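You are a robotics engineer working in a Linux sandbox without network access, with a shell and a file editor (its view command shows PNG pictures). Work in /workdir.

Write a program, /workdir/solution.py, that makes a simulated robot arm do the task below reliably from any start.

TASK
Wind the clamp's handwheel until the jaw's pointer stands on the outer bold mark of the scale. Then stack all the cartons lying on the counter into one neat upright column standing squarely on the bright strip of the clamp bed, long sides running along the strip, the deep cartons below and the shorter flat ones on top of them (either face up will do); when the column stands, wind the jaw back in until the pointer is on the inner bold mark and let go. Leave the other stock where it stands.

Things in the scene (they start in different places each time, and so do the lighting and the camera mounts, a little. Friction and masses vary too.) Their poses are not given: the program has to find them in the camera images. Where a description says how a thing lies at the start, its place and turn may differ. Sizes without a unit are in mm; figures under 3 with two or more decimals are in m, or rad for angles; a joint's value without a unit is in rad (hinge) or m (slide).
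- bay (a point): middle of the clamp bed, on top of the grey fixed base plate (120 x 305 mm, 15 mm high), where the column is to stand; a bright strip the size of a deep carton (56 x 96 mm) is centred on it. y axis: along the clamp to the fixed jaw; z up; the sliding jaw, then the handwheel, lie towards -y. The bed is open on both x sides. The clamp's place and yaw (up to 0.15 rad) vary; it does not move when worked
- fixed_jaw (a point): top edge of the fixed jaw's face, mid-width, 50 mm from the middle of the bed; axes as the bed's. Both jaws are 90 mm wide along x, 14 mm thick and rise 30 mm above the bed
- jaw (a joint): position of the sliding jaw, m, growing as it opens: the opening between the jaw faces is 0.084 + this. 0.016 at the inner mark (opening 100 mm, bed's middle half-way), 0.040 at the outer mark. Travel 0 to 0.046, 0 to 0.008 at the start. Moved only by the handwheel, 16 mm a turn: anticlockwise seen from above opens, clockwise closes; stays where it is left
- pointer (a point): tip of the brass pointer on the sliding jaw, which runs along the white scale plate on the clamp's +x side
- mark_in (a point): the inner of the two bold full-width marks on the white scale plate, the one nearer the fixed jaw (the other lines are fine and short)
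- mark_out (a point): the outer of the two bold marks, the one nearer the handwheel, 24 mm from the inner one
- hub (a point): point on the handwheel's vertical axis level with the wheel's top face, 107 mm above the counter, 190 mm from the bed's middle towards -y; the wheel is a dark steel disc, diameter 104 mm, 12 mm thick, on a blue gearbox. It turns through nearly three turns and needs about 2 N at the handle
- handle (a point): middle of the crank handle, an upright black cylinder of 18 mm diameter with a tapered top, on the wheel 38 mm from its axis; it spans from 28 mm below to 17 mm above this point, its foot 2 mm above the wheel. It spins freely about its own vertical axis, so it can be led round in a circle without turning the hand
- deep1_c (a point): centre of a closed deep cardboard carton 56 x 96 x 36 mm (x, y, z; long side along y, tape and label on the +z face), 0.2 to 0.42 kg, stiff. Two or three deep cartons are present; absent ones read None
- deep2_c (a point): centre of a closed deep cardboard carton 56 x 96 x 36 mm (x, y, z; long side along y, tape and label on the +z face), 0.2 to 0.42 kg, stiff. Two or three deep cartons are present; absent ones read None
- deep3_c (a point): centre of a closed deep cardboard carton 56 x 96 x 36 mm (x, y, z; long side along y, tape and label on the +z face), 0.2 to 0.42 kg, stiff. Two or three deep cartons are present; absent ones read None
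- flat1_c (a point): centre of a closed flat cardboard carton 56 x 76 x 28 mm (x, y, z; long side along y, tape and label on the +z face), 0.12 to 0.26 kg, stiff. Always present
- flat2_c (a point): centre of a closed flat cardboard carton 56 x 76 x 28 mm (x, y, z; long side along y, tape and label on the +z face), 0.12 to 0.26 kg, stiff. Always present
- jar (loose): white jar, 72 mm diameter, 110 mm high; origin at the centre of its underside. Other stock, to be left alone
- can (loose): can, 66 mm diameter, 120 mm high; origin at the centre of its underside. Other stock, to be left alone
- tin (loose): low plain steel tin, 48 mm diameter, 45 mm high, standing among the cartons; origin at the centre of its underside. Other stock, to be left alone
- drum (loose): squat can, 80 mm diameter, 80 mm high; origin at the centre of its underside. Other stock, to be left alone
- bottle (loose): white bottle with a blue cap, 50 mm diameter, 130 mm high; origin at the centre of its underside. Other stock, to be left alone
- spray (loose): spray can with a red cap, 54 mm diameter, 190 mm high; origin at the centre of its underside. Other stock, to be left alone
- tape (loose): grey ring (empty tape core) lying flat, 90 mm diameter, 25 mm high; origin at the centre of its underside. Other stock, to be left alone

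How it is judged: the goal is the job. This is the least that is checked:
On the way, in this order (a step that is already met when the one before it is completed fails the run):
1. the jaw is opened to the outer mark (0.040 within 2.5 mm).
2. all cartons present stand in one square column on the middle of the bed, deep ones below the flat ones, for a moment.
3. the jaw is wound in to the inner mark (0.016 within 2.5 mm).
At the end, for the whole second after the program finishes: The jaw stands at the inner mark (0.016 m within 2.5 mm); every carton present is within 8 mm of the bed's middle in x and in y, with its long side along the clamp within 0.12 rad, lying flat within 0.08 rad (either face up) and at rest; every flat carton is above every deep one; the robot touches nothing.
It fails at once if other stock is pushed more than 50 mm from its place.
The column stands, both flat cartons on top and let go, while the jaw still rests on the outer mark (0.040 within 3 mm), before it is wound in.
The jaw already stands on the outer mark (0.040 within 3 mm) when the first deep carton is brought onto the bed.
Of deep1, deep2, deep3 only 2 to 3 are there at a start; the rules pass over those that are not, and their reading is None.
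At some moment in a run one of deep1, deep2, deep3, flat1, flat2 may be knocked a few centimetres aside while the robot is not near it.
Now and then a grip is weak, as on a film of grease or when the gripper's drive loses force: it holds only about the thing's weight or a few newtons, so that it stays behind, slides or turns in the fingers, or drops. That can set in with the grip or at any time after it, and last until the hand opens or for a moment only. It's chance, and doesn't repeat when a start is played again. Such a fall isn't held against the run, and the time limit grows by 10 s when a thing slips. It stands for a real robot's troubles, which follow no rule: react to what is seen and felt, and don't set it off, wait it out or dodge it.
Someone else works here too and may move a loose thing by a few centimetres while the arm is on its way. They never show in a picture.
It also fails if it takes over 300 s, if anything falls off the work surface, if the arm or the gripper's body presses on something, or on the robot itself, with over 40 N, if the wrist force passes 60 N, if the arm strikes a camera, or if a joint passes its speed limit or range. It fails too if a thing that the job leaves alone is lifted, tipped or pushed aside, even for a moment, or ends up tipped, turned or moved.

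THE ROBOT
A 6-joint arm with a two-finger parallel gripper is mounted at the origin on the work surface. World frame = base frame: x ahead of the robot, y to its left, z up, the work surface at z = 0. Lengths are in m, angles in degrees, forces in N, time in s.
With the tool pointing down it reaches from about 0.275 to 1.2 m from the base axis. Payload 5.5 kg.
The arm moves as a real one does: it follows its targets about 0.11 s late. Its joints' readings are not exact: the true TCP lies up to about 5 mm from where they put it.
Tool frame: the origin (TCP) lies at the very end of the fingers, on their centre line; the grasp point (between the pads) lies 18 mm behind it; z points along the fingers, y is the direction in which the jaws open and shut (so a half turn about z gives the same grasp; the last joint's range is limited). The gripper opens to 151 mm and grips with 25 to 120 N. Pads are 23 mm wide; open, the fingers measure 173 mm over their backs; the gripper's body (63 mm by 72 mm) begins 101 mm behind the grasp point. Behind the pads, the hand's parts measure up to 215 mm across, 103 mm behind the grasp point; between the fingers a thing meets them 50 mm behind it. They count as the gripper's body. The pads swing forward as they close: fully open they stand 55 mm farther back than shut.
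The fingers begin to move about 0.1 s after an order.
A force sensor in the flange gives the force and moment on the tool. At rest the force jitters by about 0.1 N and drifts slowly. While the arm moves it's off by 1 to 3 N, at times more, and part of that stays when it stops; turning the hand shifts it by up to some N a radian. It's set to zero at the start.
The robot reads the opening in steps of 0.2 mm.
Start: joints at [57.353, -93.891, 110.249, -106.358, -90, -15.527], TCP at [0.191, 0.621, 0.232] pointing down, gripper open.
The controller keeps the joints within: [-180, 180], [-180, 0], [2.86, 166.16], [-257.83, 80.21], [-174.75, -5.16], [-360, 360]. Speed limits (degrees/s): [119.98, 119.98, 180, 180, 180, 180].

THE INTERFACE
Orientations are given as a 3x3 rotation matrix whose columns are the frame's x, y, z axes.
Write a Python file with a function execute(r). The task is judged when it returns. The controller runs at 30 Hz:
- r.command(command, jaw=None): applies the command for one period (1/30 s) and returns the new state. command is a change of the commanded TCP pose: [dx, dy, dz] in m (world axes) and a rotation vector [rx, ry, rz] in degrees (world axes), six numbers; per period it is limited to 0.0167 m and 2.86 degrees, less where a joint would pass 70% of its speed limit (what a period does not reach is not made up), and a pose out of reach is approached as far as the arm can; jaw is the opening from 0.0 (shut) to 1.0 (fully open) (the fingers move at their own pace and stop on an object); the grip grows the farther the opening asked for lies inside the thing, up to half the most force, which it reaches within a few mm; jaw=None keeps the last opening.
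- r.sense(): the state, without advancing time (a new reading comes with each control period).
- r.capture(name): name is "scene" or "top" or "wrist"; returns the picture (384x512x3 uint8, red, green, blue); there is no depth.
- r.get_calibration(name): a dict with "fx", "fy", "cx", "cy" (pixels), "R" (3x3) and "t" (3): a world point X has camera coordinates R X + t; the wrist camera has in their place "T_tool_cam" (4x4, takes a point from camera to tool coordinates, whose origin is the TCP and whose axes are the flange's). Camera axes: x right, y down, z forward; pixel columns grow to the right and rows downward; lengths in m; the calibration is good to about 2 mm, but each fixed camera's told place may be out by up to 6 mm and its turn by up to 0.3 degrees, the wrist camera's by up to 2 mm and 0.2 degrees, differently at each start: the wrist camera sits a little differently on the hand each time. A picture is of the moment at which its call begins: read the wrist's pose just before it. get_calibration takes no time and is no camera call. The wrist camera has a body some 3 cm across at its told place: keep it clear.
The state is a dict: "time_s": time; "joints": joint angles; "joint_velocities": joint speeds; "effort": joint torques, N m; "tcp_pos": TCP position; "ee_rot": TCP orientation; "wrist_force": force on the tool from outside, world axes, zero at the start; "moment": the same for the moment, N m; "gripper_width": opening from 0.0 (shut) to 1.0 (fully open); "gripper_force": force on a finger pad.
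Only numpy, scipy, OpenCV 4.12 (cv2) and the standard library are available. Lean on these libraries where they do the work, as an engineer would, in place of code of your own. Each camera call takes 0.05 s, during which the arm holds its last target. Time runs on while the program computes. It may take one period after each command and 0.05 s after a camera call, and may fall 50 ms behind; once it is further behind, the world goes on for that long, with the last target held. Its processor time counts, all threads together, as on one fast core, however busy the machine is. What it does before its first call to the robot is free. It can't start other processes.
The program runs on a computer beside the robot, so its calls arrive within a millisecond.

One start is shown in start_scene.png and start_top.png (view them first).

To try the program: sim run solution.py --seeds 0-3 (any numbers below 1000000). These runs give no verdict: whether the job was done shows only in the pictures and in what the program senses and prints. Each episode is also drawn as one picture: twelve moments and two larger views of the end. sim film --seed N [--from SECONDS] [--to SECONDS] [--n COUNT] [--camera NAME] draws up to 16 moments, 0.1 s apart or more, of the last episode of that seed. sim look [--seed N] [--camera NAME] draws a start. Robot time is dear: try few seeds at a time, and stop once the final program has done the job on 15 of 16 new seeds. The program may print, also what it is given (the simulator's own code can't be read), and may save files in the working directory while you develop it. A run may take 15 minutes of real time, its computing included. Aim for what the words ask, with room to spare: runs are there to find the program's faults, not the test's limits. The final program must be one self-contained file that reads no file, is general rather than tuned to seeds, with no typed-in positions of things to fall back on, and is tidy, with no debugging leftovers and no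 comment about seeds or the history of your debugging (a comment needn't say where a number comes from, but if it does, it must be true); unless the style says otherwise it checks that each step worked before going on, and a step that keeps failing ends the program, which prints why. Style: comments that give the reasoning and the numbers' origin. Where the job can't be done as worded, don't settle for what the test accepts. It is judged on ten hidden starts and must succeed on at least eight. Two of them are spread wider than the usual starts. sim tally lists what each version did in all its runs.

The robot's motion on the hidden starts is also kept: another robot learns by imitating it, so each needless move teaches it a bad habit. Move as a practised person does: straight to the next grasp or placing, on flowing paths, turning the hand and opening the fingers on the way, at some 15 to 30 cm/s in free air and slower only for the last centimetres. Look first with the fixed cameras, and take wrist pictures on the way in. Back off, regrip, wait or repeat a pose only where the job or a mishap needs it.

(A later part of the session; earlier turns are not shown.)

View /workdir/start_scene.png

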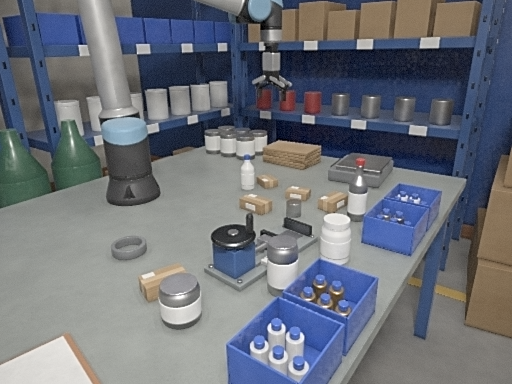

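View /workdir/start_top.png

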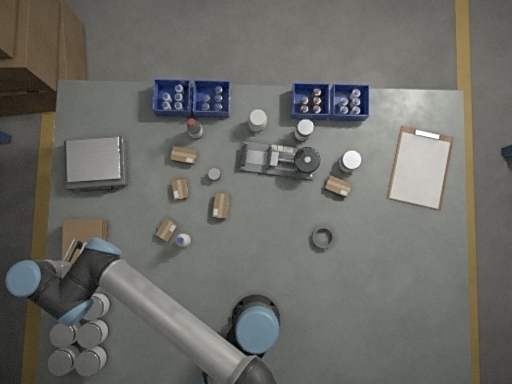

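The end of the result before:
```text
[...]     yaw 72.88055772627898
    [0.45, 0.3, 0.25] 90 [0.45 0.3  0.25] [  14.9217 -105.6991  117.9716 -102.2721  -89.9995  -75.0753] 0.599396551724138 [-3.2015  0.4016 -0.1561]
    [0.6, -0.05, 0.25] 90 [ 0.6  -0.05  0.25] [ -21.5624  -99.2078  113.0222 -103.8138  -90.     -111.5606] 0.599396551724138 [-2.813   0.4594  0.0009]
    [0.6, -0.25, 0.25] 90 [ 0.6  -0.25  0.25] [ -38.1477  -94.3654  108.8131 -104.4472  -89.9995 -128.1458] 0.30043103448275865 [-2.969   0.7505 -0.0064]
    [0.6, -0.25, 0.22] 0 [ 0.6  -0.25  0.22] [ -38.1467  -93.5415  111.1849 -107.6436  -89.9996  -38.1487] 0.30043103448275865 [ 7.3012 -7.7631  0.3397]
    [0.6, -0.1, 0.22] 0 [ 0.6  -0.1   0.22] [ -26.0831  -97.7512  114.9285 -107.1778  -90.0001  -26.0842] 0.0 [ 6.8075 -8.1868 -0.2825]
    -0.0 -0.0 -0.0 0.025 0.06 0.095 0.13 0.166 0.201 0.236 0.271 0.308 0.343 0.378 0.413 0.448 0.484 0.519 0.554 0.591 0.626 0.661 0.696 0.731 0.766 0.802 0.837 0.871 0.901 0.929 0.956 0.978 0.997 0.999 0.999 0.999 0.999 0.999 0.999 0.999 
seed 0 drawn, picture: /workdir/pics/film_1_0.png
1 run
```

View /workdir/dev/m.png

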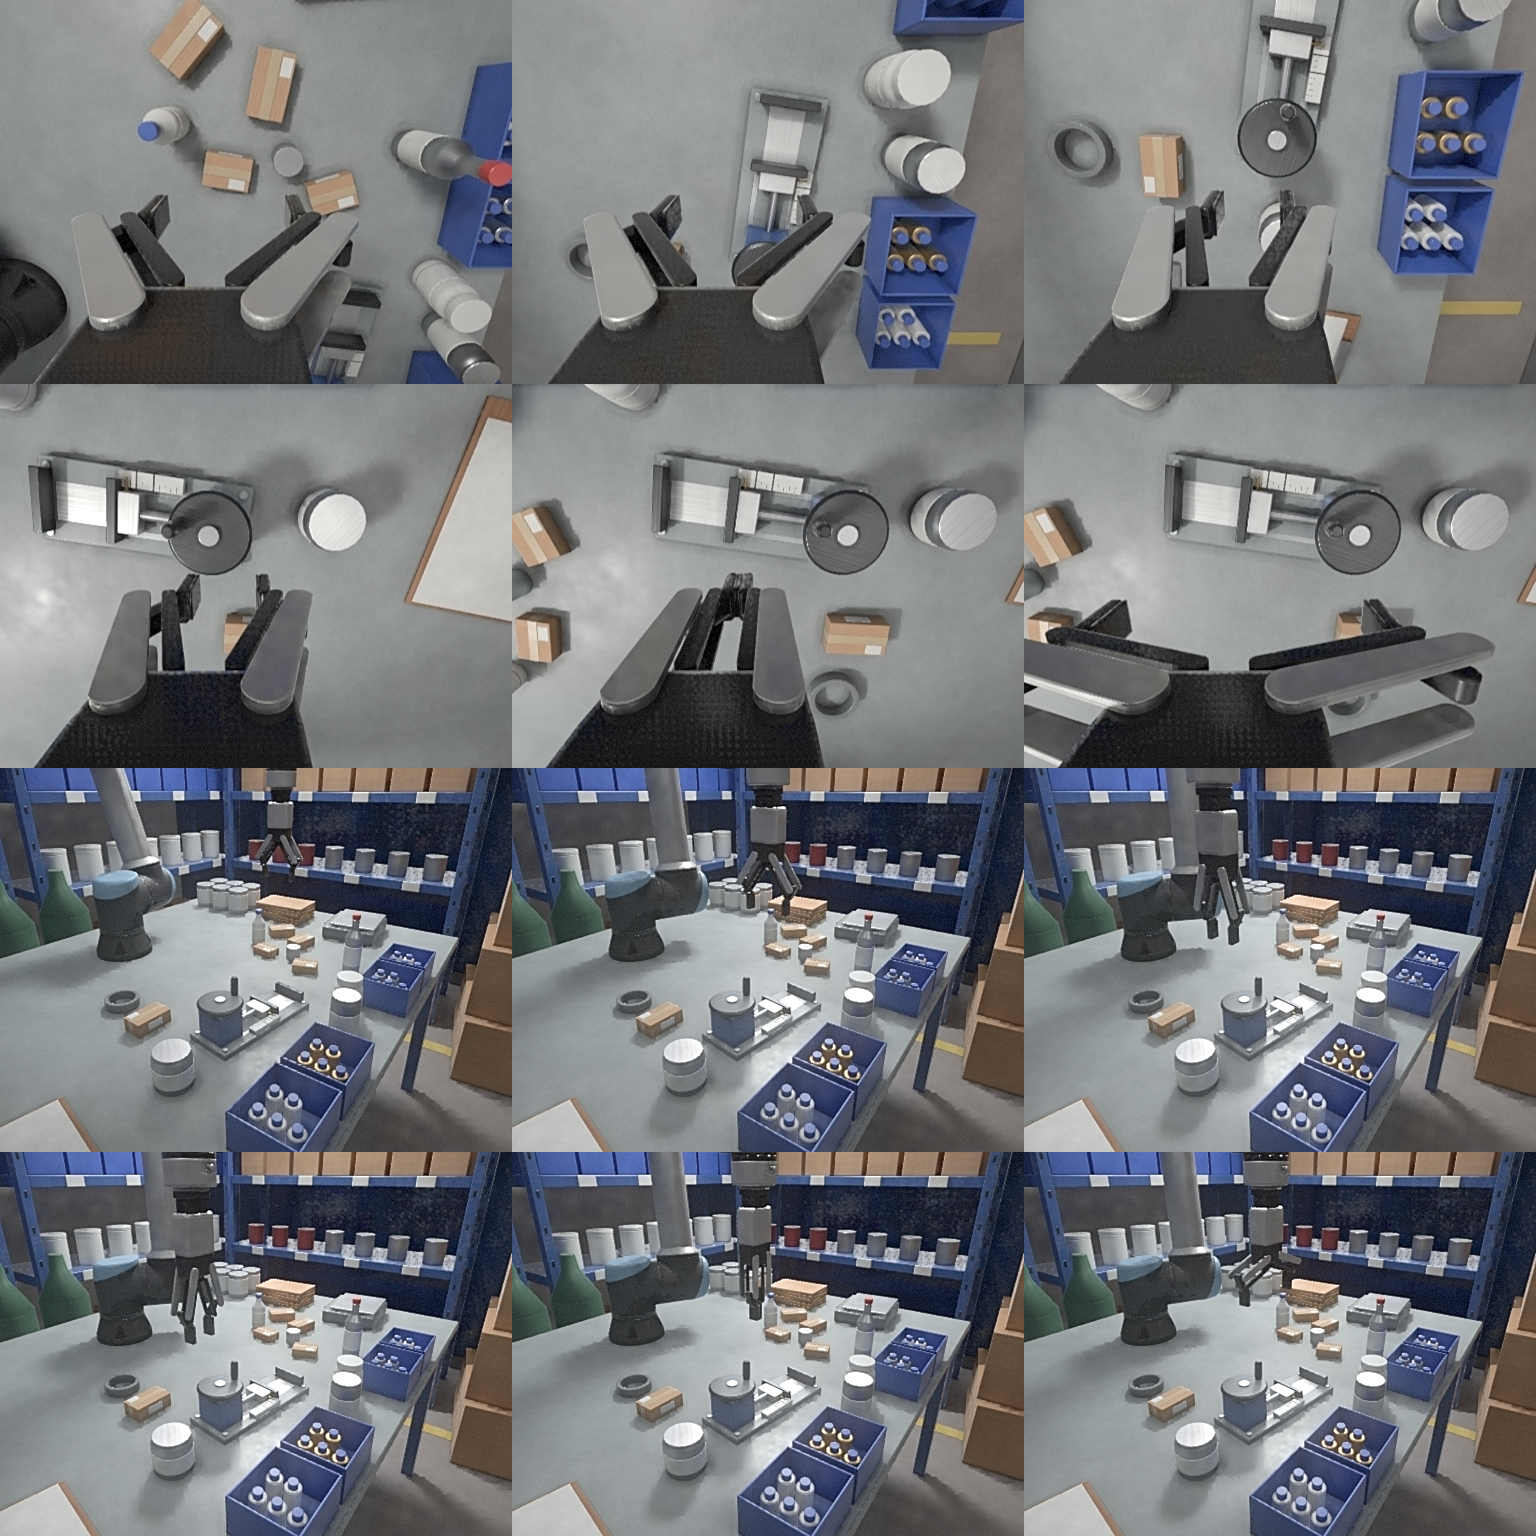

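```bash
cd /workdir; cat > dev/u.py <<'E'
import numpy as np,cv2,pickle
def cam(cal,n,s):
    c=cal[n];K=np.array([[c['fx'],0,c['cx']],[0,c['fy'],c['cy']],[0,0,1]])
    if n!='wrist': return K,c['R'],c['t']
    T=c['T_tool_cam'];R=(s['ee_rot']@T[:3,:3]).T;p=s['tcp_pos']+s['ee_rot']@T[:3,3]
    return K,R,-R@p
def rect(im,C,o,yaw,z,xr,yr,res):
    K,R,t=C
    X,Y=np.meshgrid(np.arange(xr[1],xr[0],-res),np.arange(yr[1],yr[0],-res),indexing='ij')
    c,s=np.cos(yaw),np.sin(yaw)
    P=np.stack([o[0]+c*X-s*Y,o[1]+s*X+c*Y,0*X+z],-1)
    q=(P@R.T+t)@K.T;q=(q[...,:2]/q[...,2:]).astype('f4')
    return cv2.remap(im,q,None,cv2.INTER_CUBIC)
E
python3 -c "
import sys;sys.path.insert(0,'dev')
from u import *
cal,log=pickle.load(open('dev/probe.pkl','rb'))
o=[]
for t,n,s,im in log:
    if (n=='wrist' and t in 'bcde') or (t=='start' and n!='wrist'):
        o.append(rect(im,cam(cal,n,s),(.69,-.03),-.12,.015,(-.1,.1),(-.28,.1),.0004)[...,::-1])
cv2.imwrite('dev/m.png',np.vstack([np.hstack(o[i:i+2]) for i in(0,2,4)]))
im=[l[3] for l in log if l[:2]==('a','wrist')][0]
a=cv2.resize(im[:260,100:512,::-1],None,fx=4,fy=4,interpolation=cv2.INTER_NEAREST)
cv2.imwrite('dev/m2.png',a)
"
```

View /workdir/dev/m.png

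View /workdir/dev/m2.png

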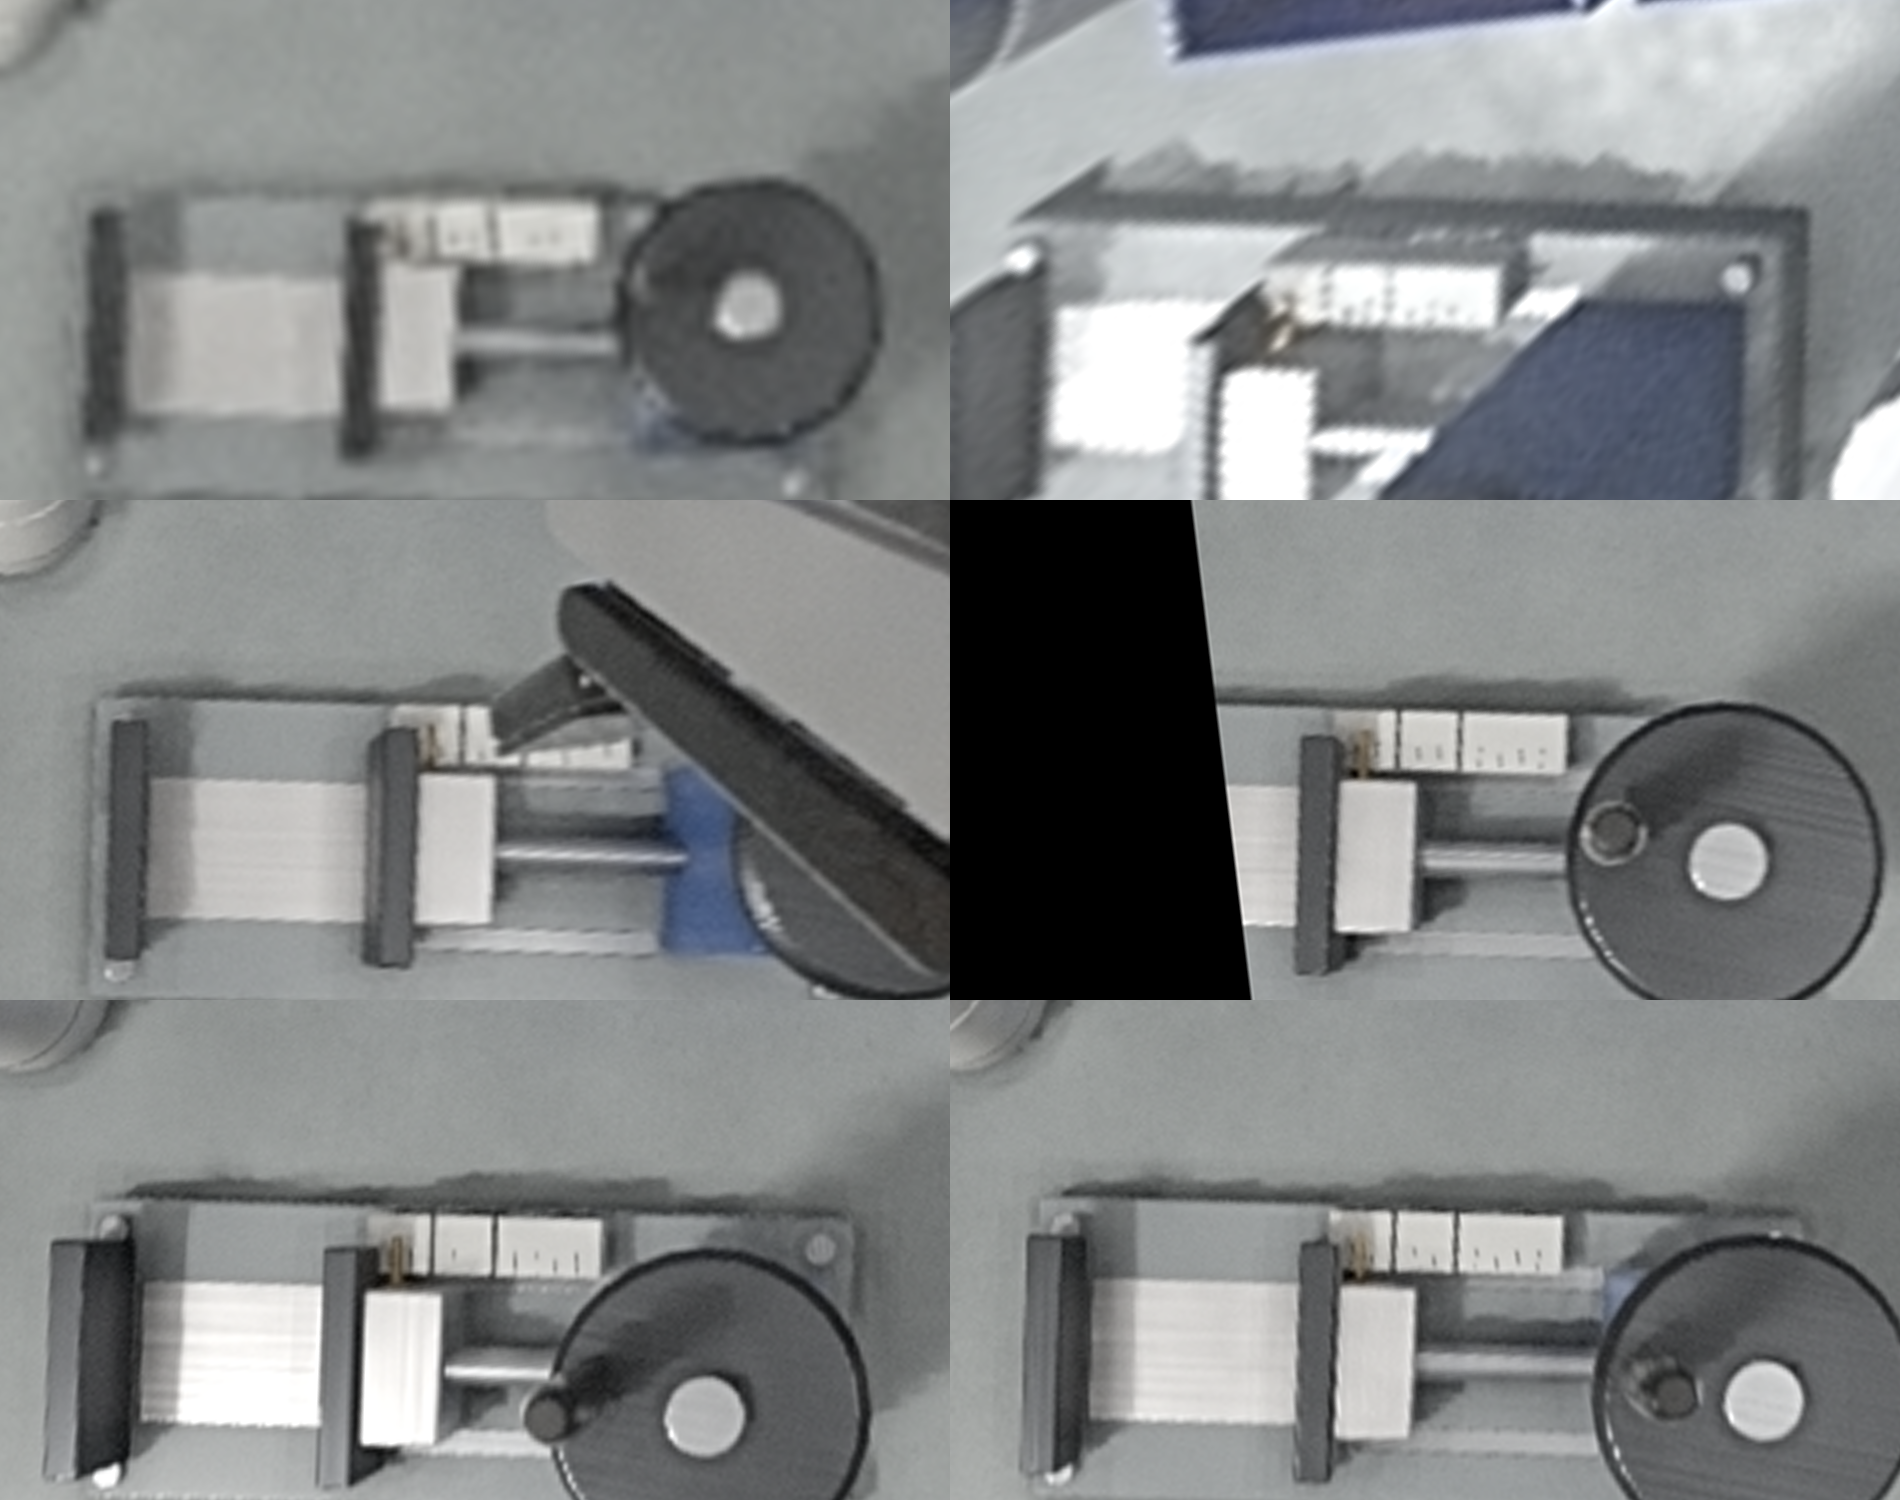

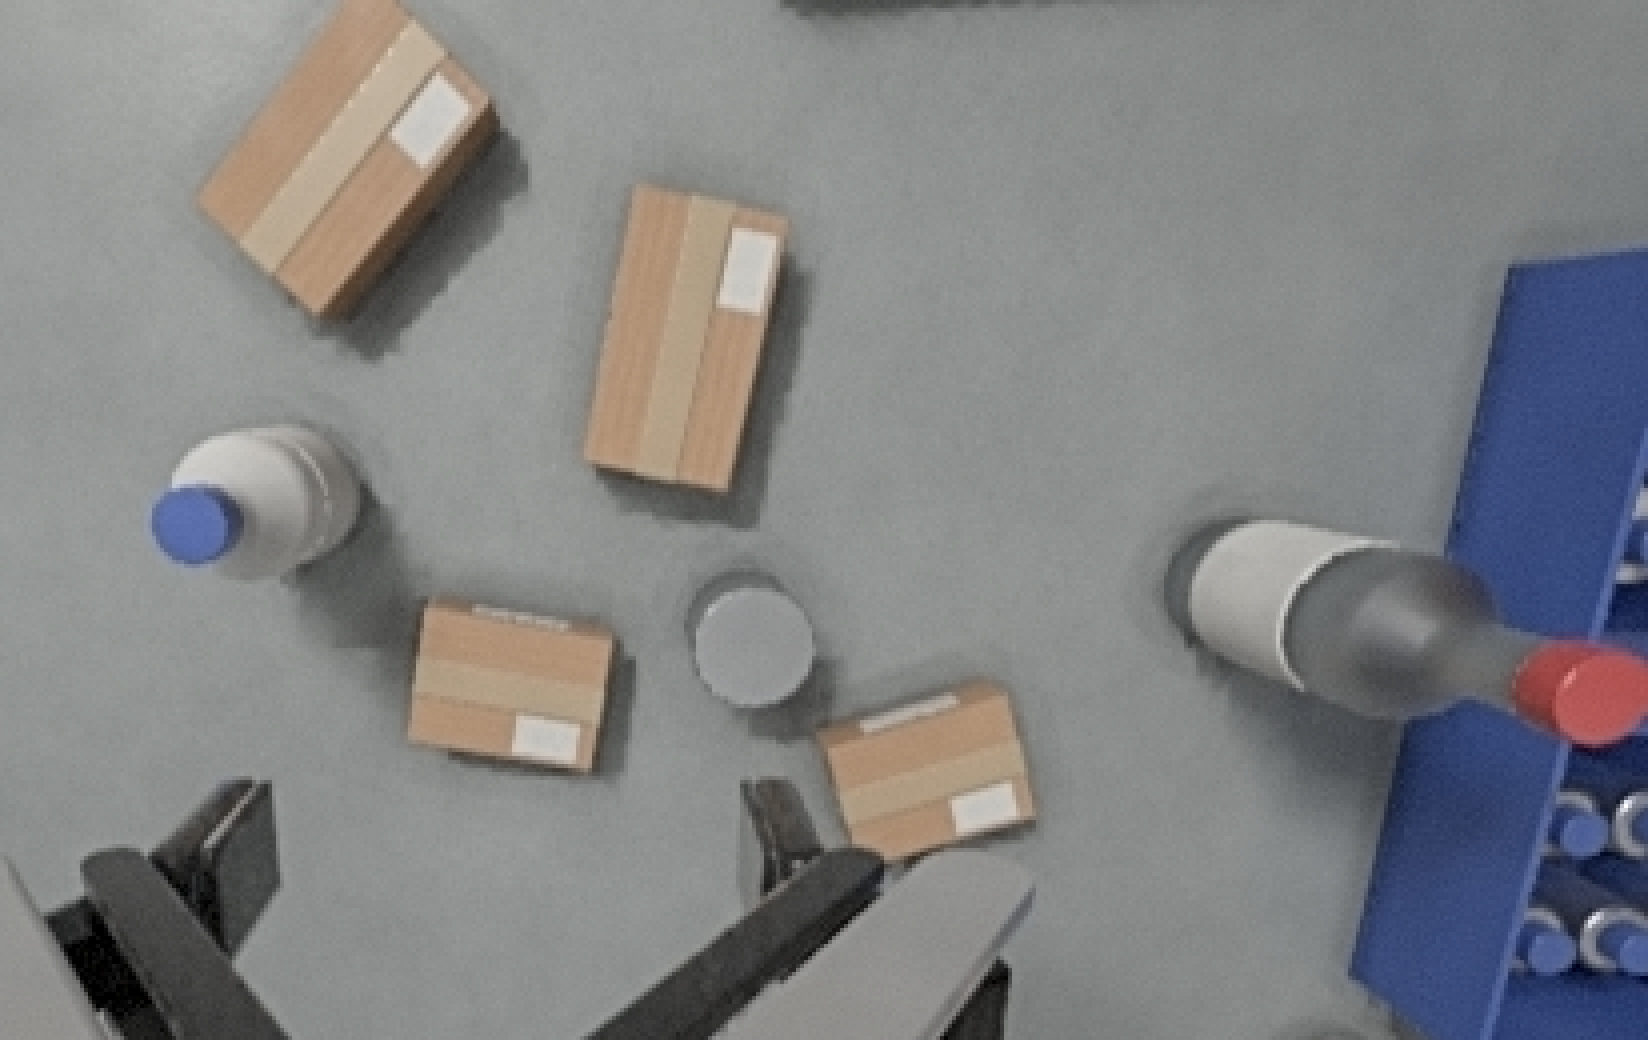

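```bash
cd /workdir; cat > dev/fly.py <<'E'
import numpy as np, pickle, cv2, hashlib
from scipy.spatial.transform import Rotation as Ro
def execute(r):
    cal={n:r.get_calibration(n) for n in('scene','top','wrist')}
    log=[];tr=[]
    def snap(tag,ns):
        for n in ns:
            s=r.sense(); log.append((tag,n,s,r.capture(n)))
    snap('start',('top','scene'))
    c=cal['top'];K=np.array([[c['fx'],0,c['cx']],[0,c['fy'],c['cy']],[0,0,1]])
    X,Y=np.meshgrid(np.arange(.3,.9,.003),np.arange(-.55,.3,.003),indexing='ij')
    q=(np.stack([X,Y,0*X+.107],-1)@c['R'].T+c['t'])@K.T
    g=np.log(cv2.remap(log[0][3].max(2),(q[...,:2]/q[...,2:]).astype('f4'),None,1).astype('f4')+10)
    d=np.hypot(*np.mgrid[-21:22,-21:22])*3
    m=cv2.matchTemplate(g,np.where(d<12,1.3,np.where(d<52,0,.7)).astype('f4'),cv2.TM_CCOEFF_NORMED)
    i,j=np.unravel_index(m.argmax(),m.shape);hub=np.array([X[i+21,j+21],Y[i+21,j+21]]);print(hub,m.max())
    s=r.sense()
    st=dict(p=np.array(s['tcp_pos']),R=np.array(s['ee_rot']))
    def go(p,yaw,T,jaw=None):
        c,sn=np.cos(np.radians(yaw)),np.sin(np.radians(yaw))
        R=np.array([[c,sn,0],[sn,-c,0],[0,0,-1.]])
        d=np.array(p)-st['p']; w=Ro.from_matrix(R@st['R'].T).as_rotvec(degrees=True)
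        n=int(T*30); u=np.linspace(0,1,n+1); u=np.diff(u*u*(3-2*u))
        for i,k in enumerate(u):
            s=r.command(list(d*k)+list(w*k),jaw);st['p']=st['p']+d*k;tr.append((st['p'],s))
            if i%10==9 and i>20:snap('fly',['wrist'])
        for i in range(8): s=r.command([0]*6);tr.append((st['p'],s))
        st['R']=R
    go([*hub,.225],0,4,.3);snap('end',('wrist','top','scene'))
    pickle.dump((cal,log,tr),open('dev/fly_%s.pkl'%hashlib.md5(c['t'].tobytes()).hexdigest()[:4],'wb'))
E
sim run dev/fly.py --seeds 1-8 | grep -v drawn; ls -tr dev/*.pkl
python3 -c "
import pickle,cv2,numpy as np,glob
rows=[]
for f in sorted(glob.glob('dev/fly_*.pkl'))[:5]:
    cal,log,tr=pickle.load(open(f,'rb'))
    w=[l[3][...,::-1] for l in log if l[1]=='wrist']
    rows.append(np.hstack([w[i] for i in(2,5,7,10)]))
cv2.imwrite('dev/m.png',np.vstack(rows))"
```

View /workdir/dev/m.png

```text
seed 1: ran (6.32 s)
  peaks (forces smoothed over 0.04 s; joint_speed as a share of its limit): {'wrist_N': 3.48, 'joint_speed': 0.38}
  printed:
    [ 0.45  -0.115] 0.7507836
seed 2: ran (6.32 s)
  peaks (forces smoothed over 0.04 s; joint_speed as a share of its limit): {'wrist_N': 4.6, 'joint_speed': 0.44}
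  printed:
    [ 0.606 -0.313] 0.83879274
seed 3: ran (6.32 s)
  peaks (forces smoothed over 0.04 s; joint_speed as a share of its limit): {'wrist_N': 4.57, 'joint_speed': 0.46}
  printed:
    [ 0.57  -0.322] 0.792146
seed 4: ran (6.32 s)
  peaks (forces smoothed over 0.04 s; joint_speed as a share of its limit): {'wrist_N': 3.47, 'joint_speed': 0.38}
  printed:
    [ 0.438 -0.115] 0.7496486
seed 5: ran (6.32 s)
  peaks (forces smoothed over 0.04 s; joint_speed as a share of its limit): {'wrist_N': 3.33, 'joint_speed': 0.36}
  printed:
    [ 0.438 -0.082] 0.8401686
seed 6: ran (6.32 s)
  peaks (forces smoothed over 0.04 s; joint_speed as a share of its limit): {'wrist_N': 4.21, 'joint_speed': 0.43}
  printed:
    [ 0.543 -0.247] 0.78231657
seed 7: ran (6.32 s)
  peaks (forces smoothed over 0.04 s; joint_speed as a share of its limit): {'wrist_N': 4.04, 'joint_speed': 0.43}
  printed:
    [ 0.507 -0.223] 0.77541476
seed 8: ran (6.32 s)
  peaks (forces smoothed over 0.04 s; joint_speed as a share of its limit): {'wrist_N': 4.34, 'joint_speed': 0.38}
  printed:
    [ 0.633 -0.235] 0.78861827
8 run
dev/probe.pkl
dev/fly_9372.pkl
dev/fly_c997.pkl
dev/fly_b301.pkl
dev/fly_3f7a.pkl
dev/fly_e6f3.pkl
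dev/fly_7388.pkl
dev/fly_6b0e.pkl
dev/fly_3833.pkl
```

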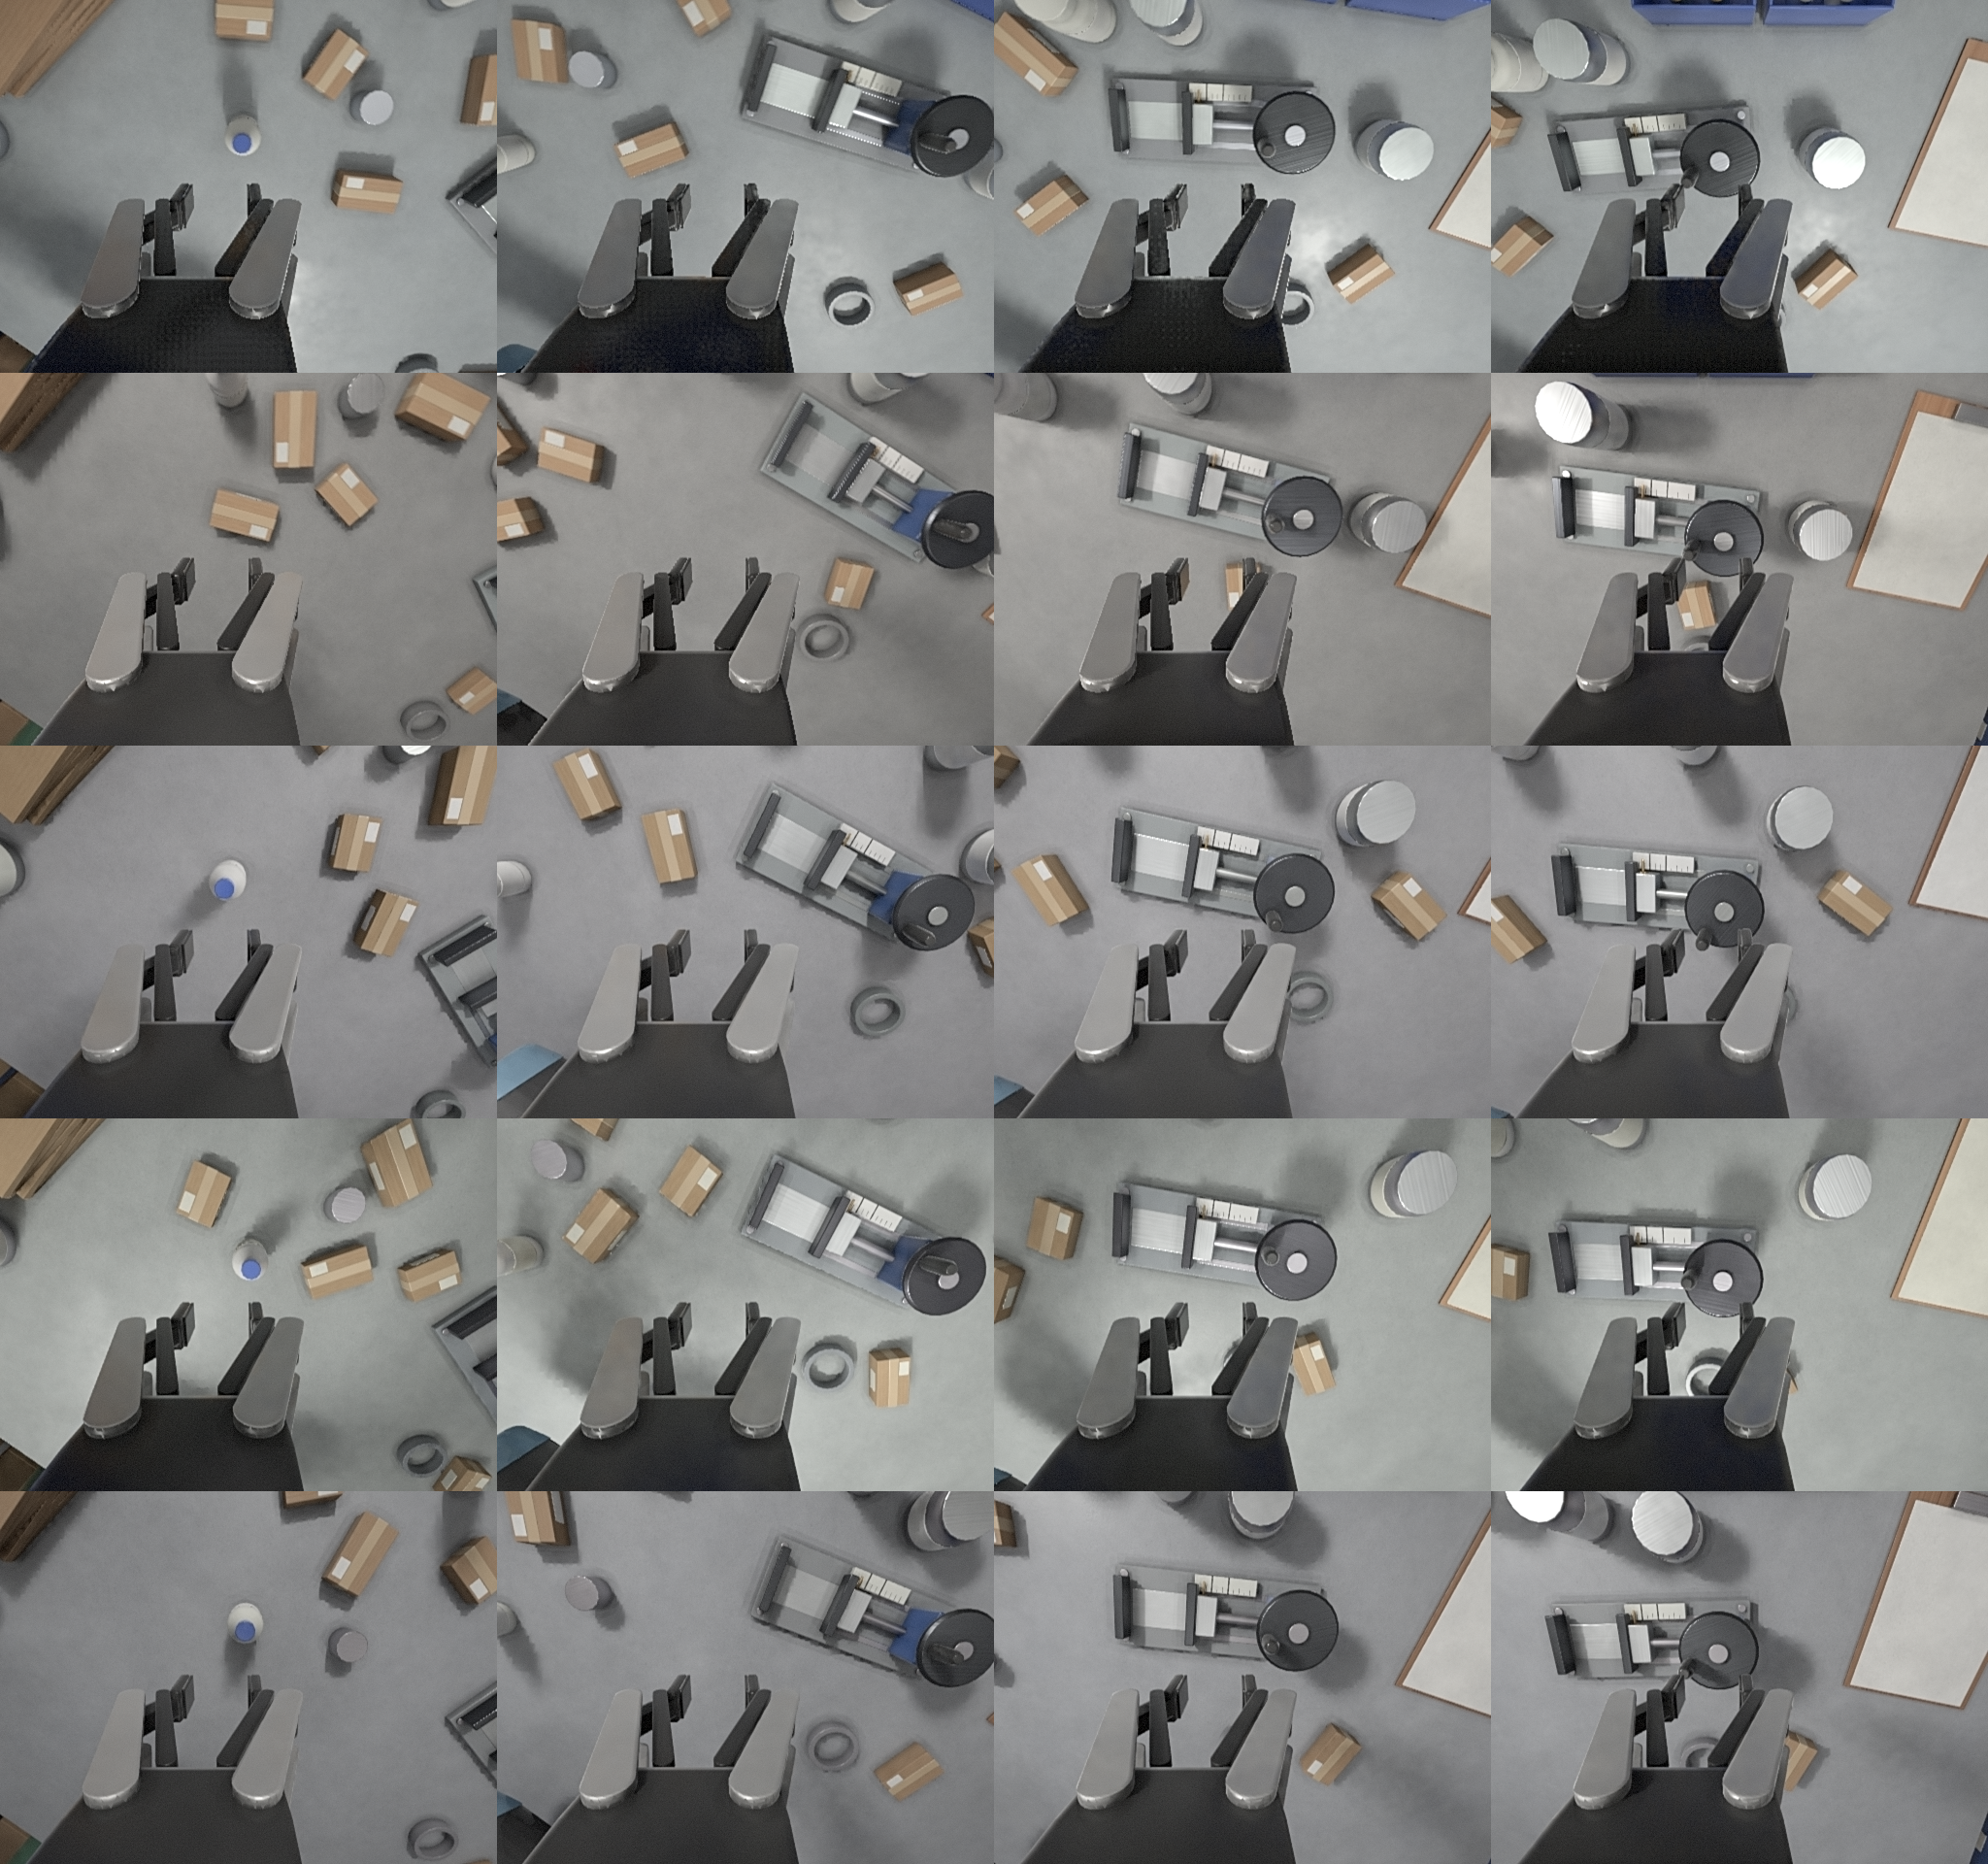

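```bash
cd /workdir; i=1; for h in 9372 c997 b301 3f7a e6f3 7388 6b0e 3833; do [ -f dev/fly_$h.pkl ] && mv dev/fly_$h.pkl dev/f$i.pkl; i=$((i+1)); done; mkdir -p dev/p
cat > dev/p/20_view.py <<'E'


# ------------------------------------------------------------------ geometry

class Failure(Exception):
    """A step that cannot be made to work; the message says which and why."""


def rot_z(angle):
    c, s = np.cos(angle), np.sin(angle)
    return np.array([[c, -s, 0.0], [s, c, 0.0], [0.0, 0.0, 1.0]])


def wrap(angle, period=2 * np.pi):
    return (angle + period / 2) % period - period / 2


def unit(v):
    return v / (np.linalg.norm(v, axis=-1, keepdims=True) + 1e-12)


def segment(a, b, count):
    """Points along a line, and their tangents."""
    a, b = np.asarray(a, float), np.asarray(b, float)
    return np.linspace(a, b, count), np.tile(unit(b - a), (count, 1))


def circle(centre, radius, count):
    """Points anticlockwise round a level circle, and their tangents."""
    a = np.arange(count) * 2 * np.pi / count
    return (np.asarray(centre) + radius * np.c_[np.cos(a), np.sin(a), 0 * a],
            np.c_[-np.sin(a), np.cos(a), 0 * a])


def tip_setback(opening):
    """How far the fingertips stand behind the TCP at an opening."""
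    return FINGER_LINK - np.sqrt(FINGER_LINK ** 2 - (opening / 2) ** 2)


# ------------------------------------------------------------------ pictures

class View:
    """One picture, its camera's pose, and where the robot is in the way."""

    def __init__(self, name, image, calibration, state, shift=(0.0, 0.0)):
        self.name, self.image = name, image
        self.focal = np.array([calibration["fx"], calibration["fy"]])
        self.middle = np.array([calibration["cx"], calibration["cy"]]) + shift
        self.tcp, self.tool = np.array(state["tcp_pos"]), np.array(state["ee_rot"])
        self.joints = np.radians(state["joints"])
        self.opening = max(state["gripper_width"], 0.0) * FULL_OPENING
        if name == "wrist":
            mount = np.array(calibration["T_tool_cam"])
            self.R = (self.tool @ mount[:3, :3]).T
            self.origin = self.tcp + self.tool @ mount[:3, 3]
        else:
            self.R = np.array(calibration["R"])
            self.origin = -self.R.T @ np.array(calibration["t"])

    def project(self, points):
        q = (points - self.origin) @ self.R.T
        return q[..., :2] / np.maximum(q[..., 2:], 0.02) * self.focal + self.middle

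    def on_plane(self, pixels, z):
        """Where the rays through the pixels meet the level plane at height z."""
        xy = (np.asarray(pixels, float) - self.middle) / self.focal
        rays = np.concatenate([xy, np.ones_like(xy[..., :1])], -1) @ self.R
        return self.origin + rays * (z - self.origin[2]) / rays[..., 2:]

    def pixel_size(self, point):
        return (point - self.origin) @ self.R[2] / self.focal[0]

    def paint(self, mask, points, value=1):
        """Fill the outline of a convex body in a mask."""
        hull = cv2.convexHull(np.round(self.project(points) * 16).astype(np.int32))
        cv2.fillConvexPoly(mask, hull, value, shift=4)

    def normals(self, points, tangents):
        """Pixels of edge points, and unit normals to the left of the tangents."""
        pixels = self.project(points)
        along = unit(self.project(points + 1e-4 * tangents) - pixels)
        return pixels, np.stack([along[..., 1], -along[..., 0]], -1)

    @cached_property
    def light(self):
        """Log brightness, in which an edge is as strong in shade as in light."""
        return np.log(cv2.cvtColor(self.image, cv2.COLOR_RGB2GRAY).astype(np.float32) + 15)

    @cached_property
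    def brown(self):
        """Red against blue: about 0.2 on cardboard, about 0 on anything grey."""
        red, _, blue = cv2.split(self.image.astype(np.float32))
        return (red - blue) / (red + blue + 30)

    @cached_property
    def clear(self):
        """1 where the robot does not hide the scene."""
        mask = np.ones(self.image.shape[:2], np.float32)
        mask[:2] = mask[-2:] = mask[:, :2] = mask[:, -2:] = 0
        for centre, half in hand_boxes(self.opening):
            for side in (1, -1):
                corners = (centre + CORNERS * (half + 0.002)) * (1, side, 1)
                self.paint(mask, self.tcp + corners @ self.tool.T, 0)
        if self.name != "wrist":
            for a, b, radius in arm_links(self.joints):
                width = 2 * radius / min(self.pixel_size(a), self.pixel_size(b))
                ends = np.round(self.project(np.array([a, b]))).astype(int).tolist()
                cv2.line(mask, ends[0], ends[1], 0, int(np.clip(width, 1, 250)))
        return mask


def sample(plane, pixels):
    """Bilinear samples of a picture plane at pixels of any shape; 0 outside it."""
    grid = pixels.reshape(-1, pixels.shape[-2], 2).astype(np.float32)
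    return cv2.remap(plane, grid, None, cv2.INTER_LINEAR).reshape(pixels.shape[:-1])


def find_edges(view, plane, pixels, normals, reach):
    """Look along each normal for the steepest rise within `reach` pixels.

    Returns its offset, its height, and whether the robot left the stretch in view.
    """
    steps = np.arange(-reach - 1.5, reach + 1.75, 0.5)
    line = pixels[:, None] + steps[:, None] * normals[:, None]
    values = sample(plane, line)
    clear = sample(view.clear, line) > 0.99
    rise = (values[:, 4:] - values[:, :-4]) * (clear[:, 4:] & clear[:, :-4])
    steps = steps[2:-2]
    # Of two like edges the one nearer the prediction wins.
    best = 1 + np.argmax((rise * (1 - 0.4 * (steps / (reach + 0.5)) ** 2))[:, 1:-1], 1)
    before, peak, after = (rise[np.arange(len(best)), best + k] for k in (-1, 0, 1))
    vertex = (after - before) / np.maximum(2 * (2 * peak - before - after), 1e-6)
    return steps[best] + 0.5 * np.clip(vertex, -1, 1), peak, clear[:, clear.shape[1] // 2]


def pose_step(terms, pivot, stiffness):
    """One robust least-squares step that lays model edges on measured ones.

    terms: (view, points, normals, offsets, weights). Returns a shift and a
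    rotation vector about the pivot. `stiffness` (pixels per m or rad, for each of
    the six) holds back what the pictures say little about; LOCKED pins it.
    """
    rows, offsets, weights = [], [], []
    for view, points, normals, offset, weight in terms:
        q = (points - view.origin) @ view.R.T
        n = normals * view.focal / q[:, 2:]
        slope = np.c_[n, -(n * q[:, :2]).sum(1) / q[:, 2]] @ view.R
        rows.append(np.c_[slope, np.cross(points - pivot, slope)])
        offsets.append(offset)
        weights.append(weight)
    rows, offsets, weights = map(np.concatenate, (rows, offsets, weights))
    step = np.zeros(6)
    for scale in (8.0, 3.0, 1.5, 0.8, 0.8):  # pixels; a Cauchy weight drawn ever tighter
        w = weights / (1 + ((offsets - rows @ step) / scale) ** 2)
        step = np.linalg.solve((rows.T * w) @ rows + np.diag(np.square(stiffness)),
                               rows.T @ (w * offsets))
    return step
E
cat > dev/cal1.py <<'E'
import sys;sys.path.insert(0,'dev')
from u import *
cal,log=pickle.load(open('dev/probe.pkl','rb'))
# gripper, rectified in tool planes
o=[]
for t,n,s,im in log:
    if (n=='scene' and t in('b','c','d','f')) or (n=='wrist' and t in ('b','c','e','f')):
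        K,R,tt=cam(cal,n,s)
        Z,Y=np.meshgrid(np.arange(-.18,.02,.0005),np.arange(-.12,.12,.0005),indexing='ij')
        P=np.stack([0*Y+(.018 if n=='wrist' else 0),Y,Z],-1)@s['ee_rot'].T+s['tcp_pos']
        q=(P@R.T+tt)@K.T
        a=cv2.remap(im,(q[...,:2]/q[...,2:]).astype('f4'),None,2)[...,::-1].copy()
        a=(255*(a/255.)**.6).astype('u1')
        a[::40,::2]=(0,255,0);a[::2,::40]=(0,255,0)
        o.append((n,a))
o=[a for n,a in sorted(o,key=lambda x:x[0])]
cv2.imwrite('dev/m.png',np.vstack([np.hstack(o[:4]),np.hstack(o[4:])]))
E
python3 dev/cal1.py
```

View /workdir/dev/m.png

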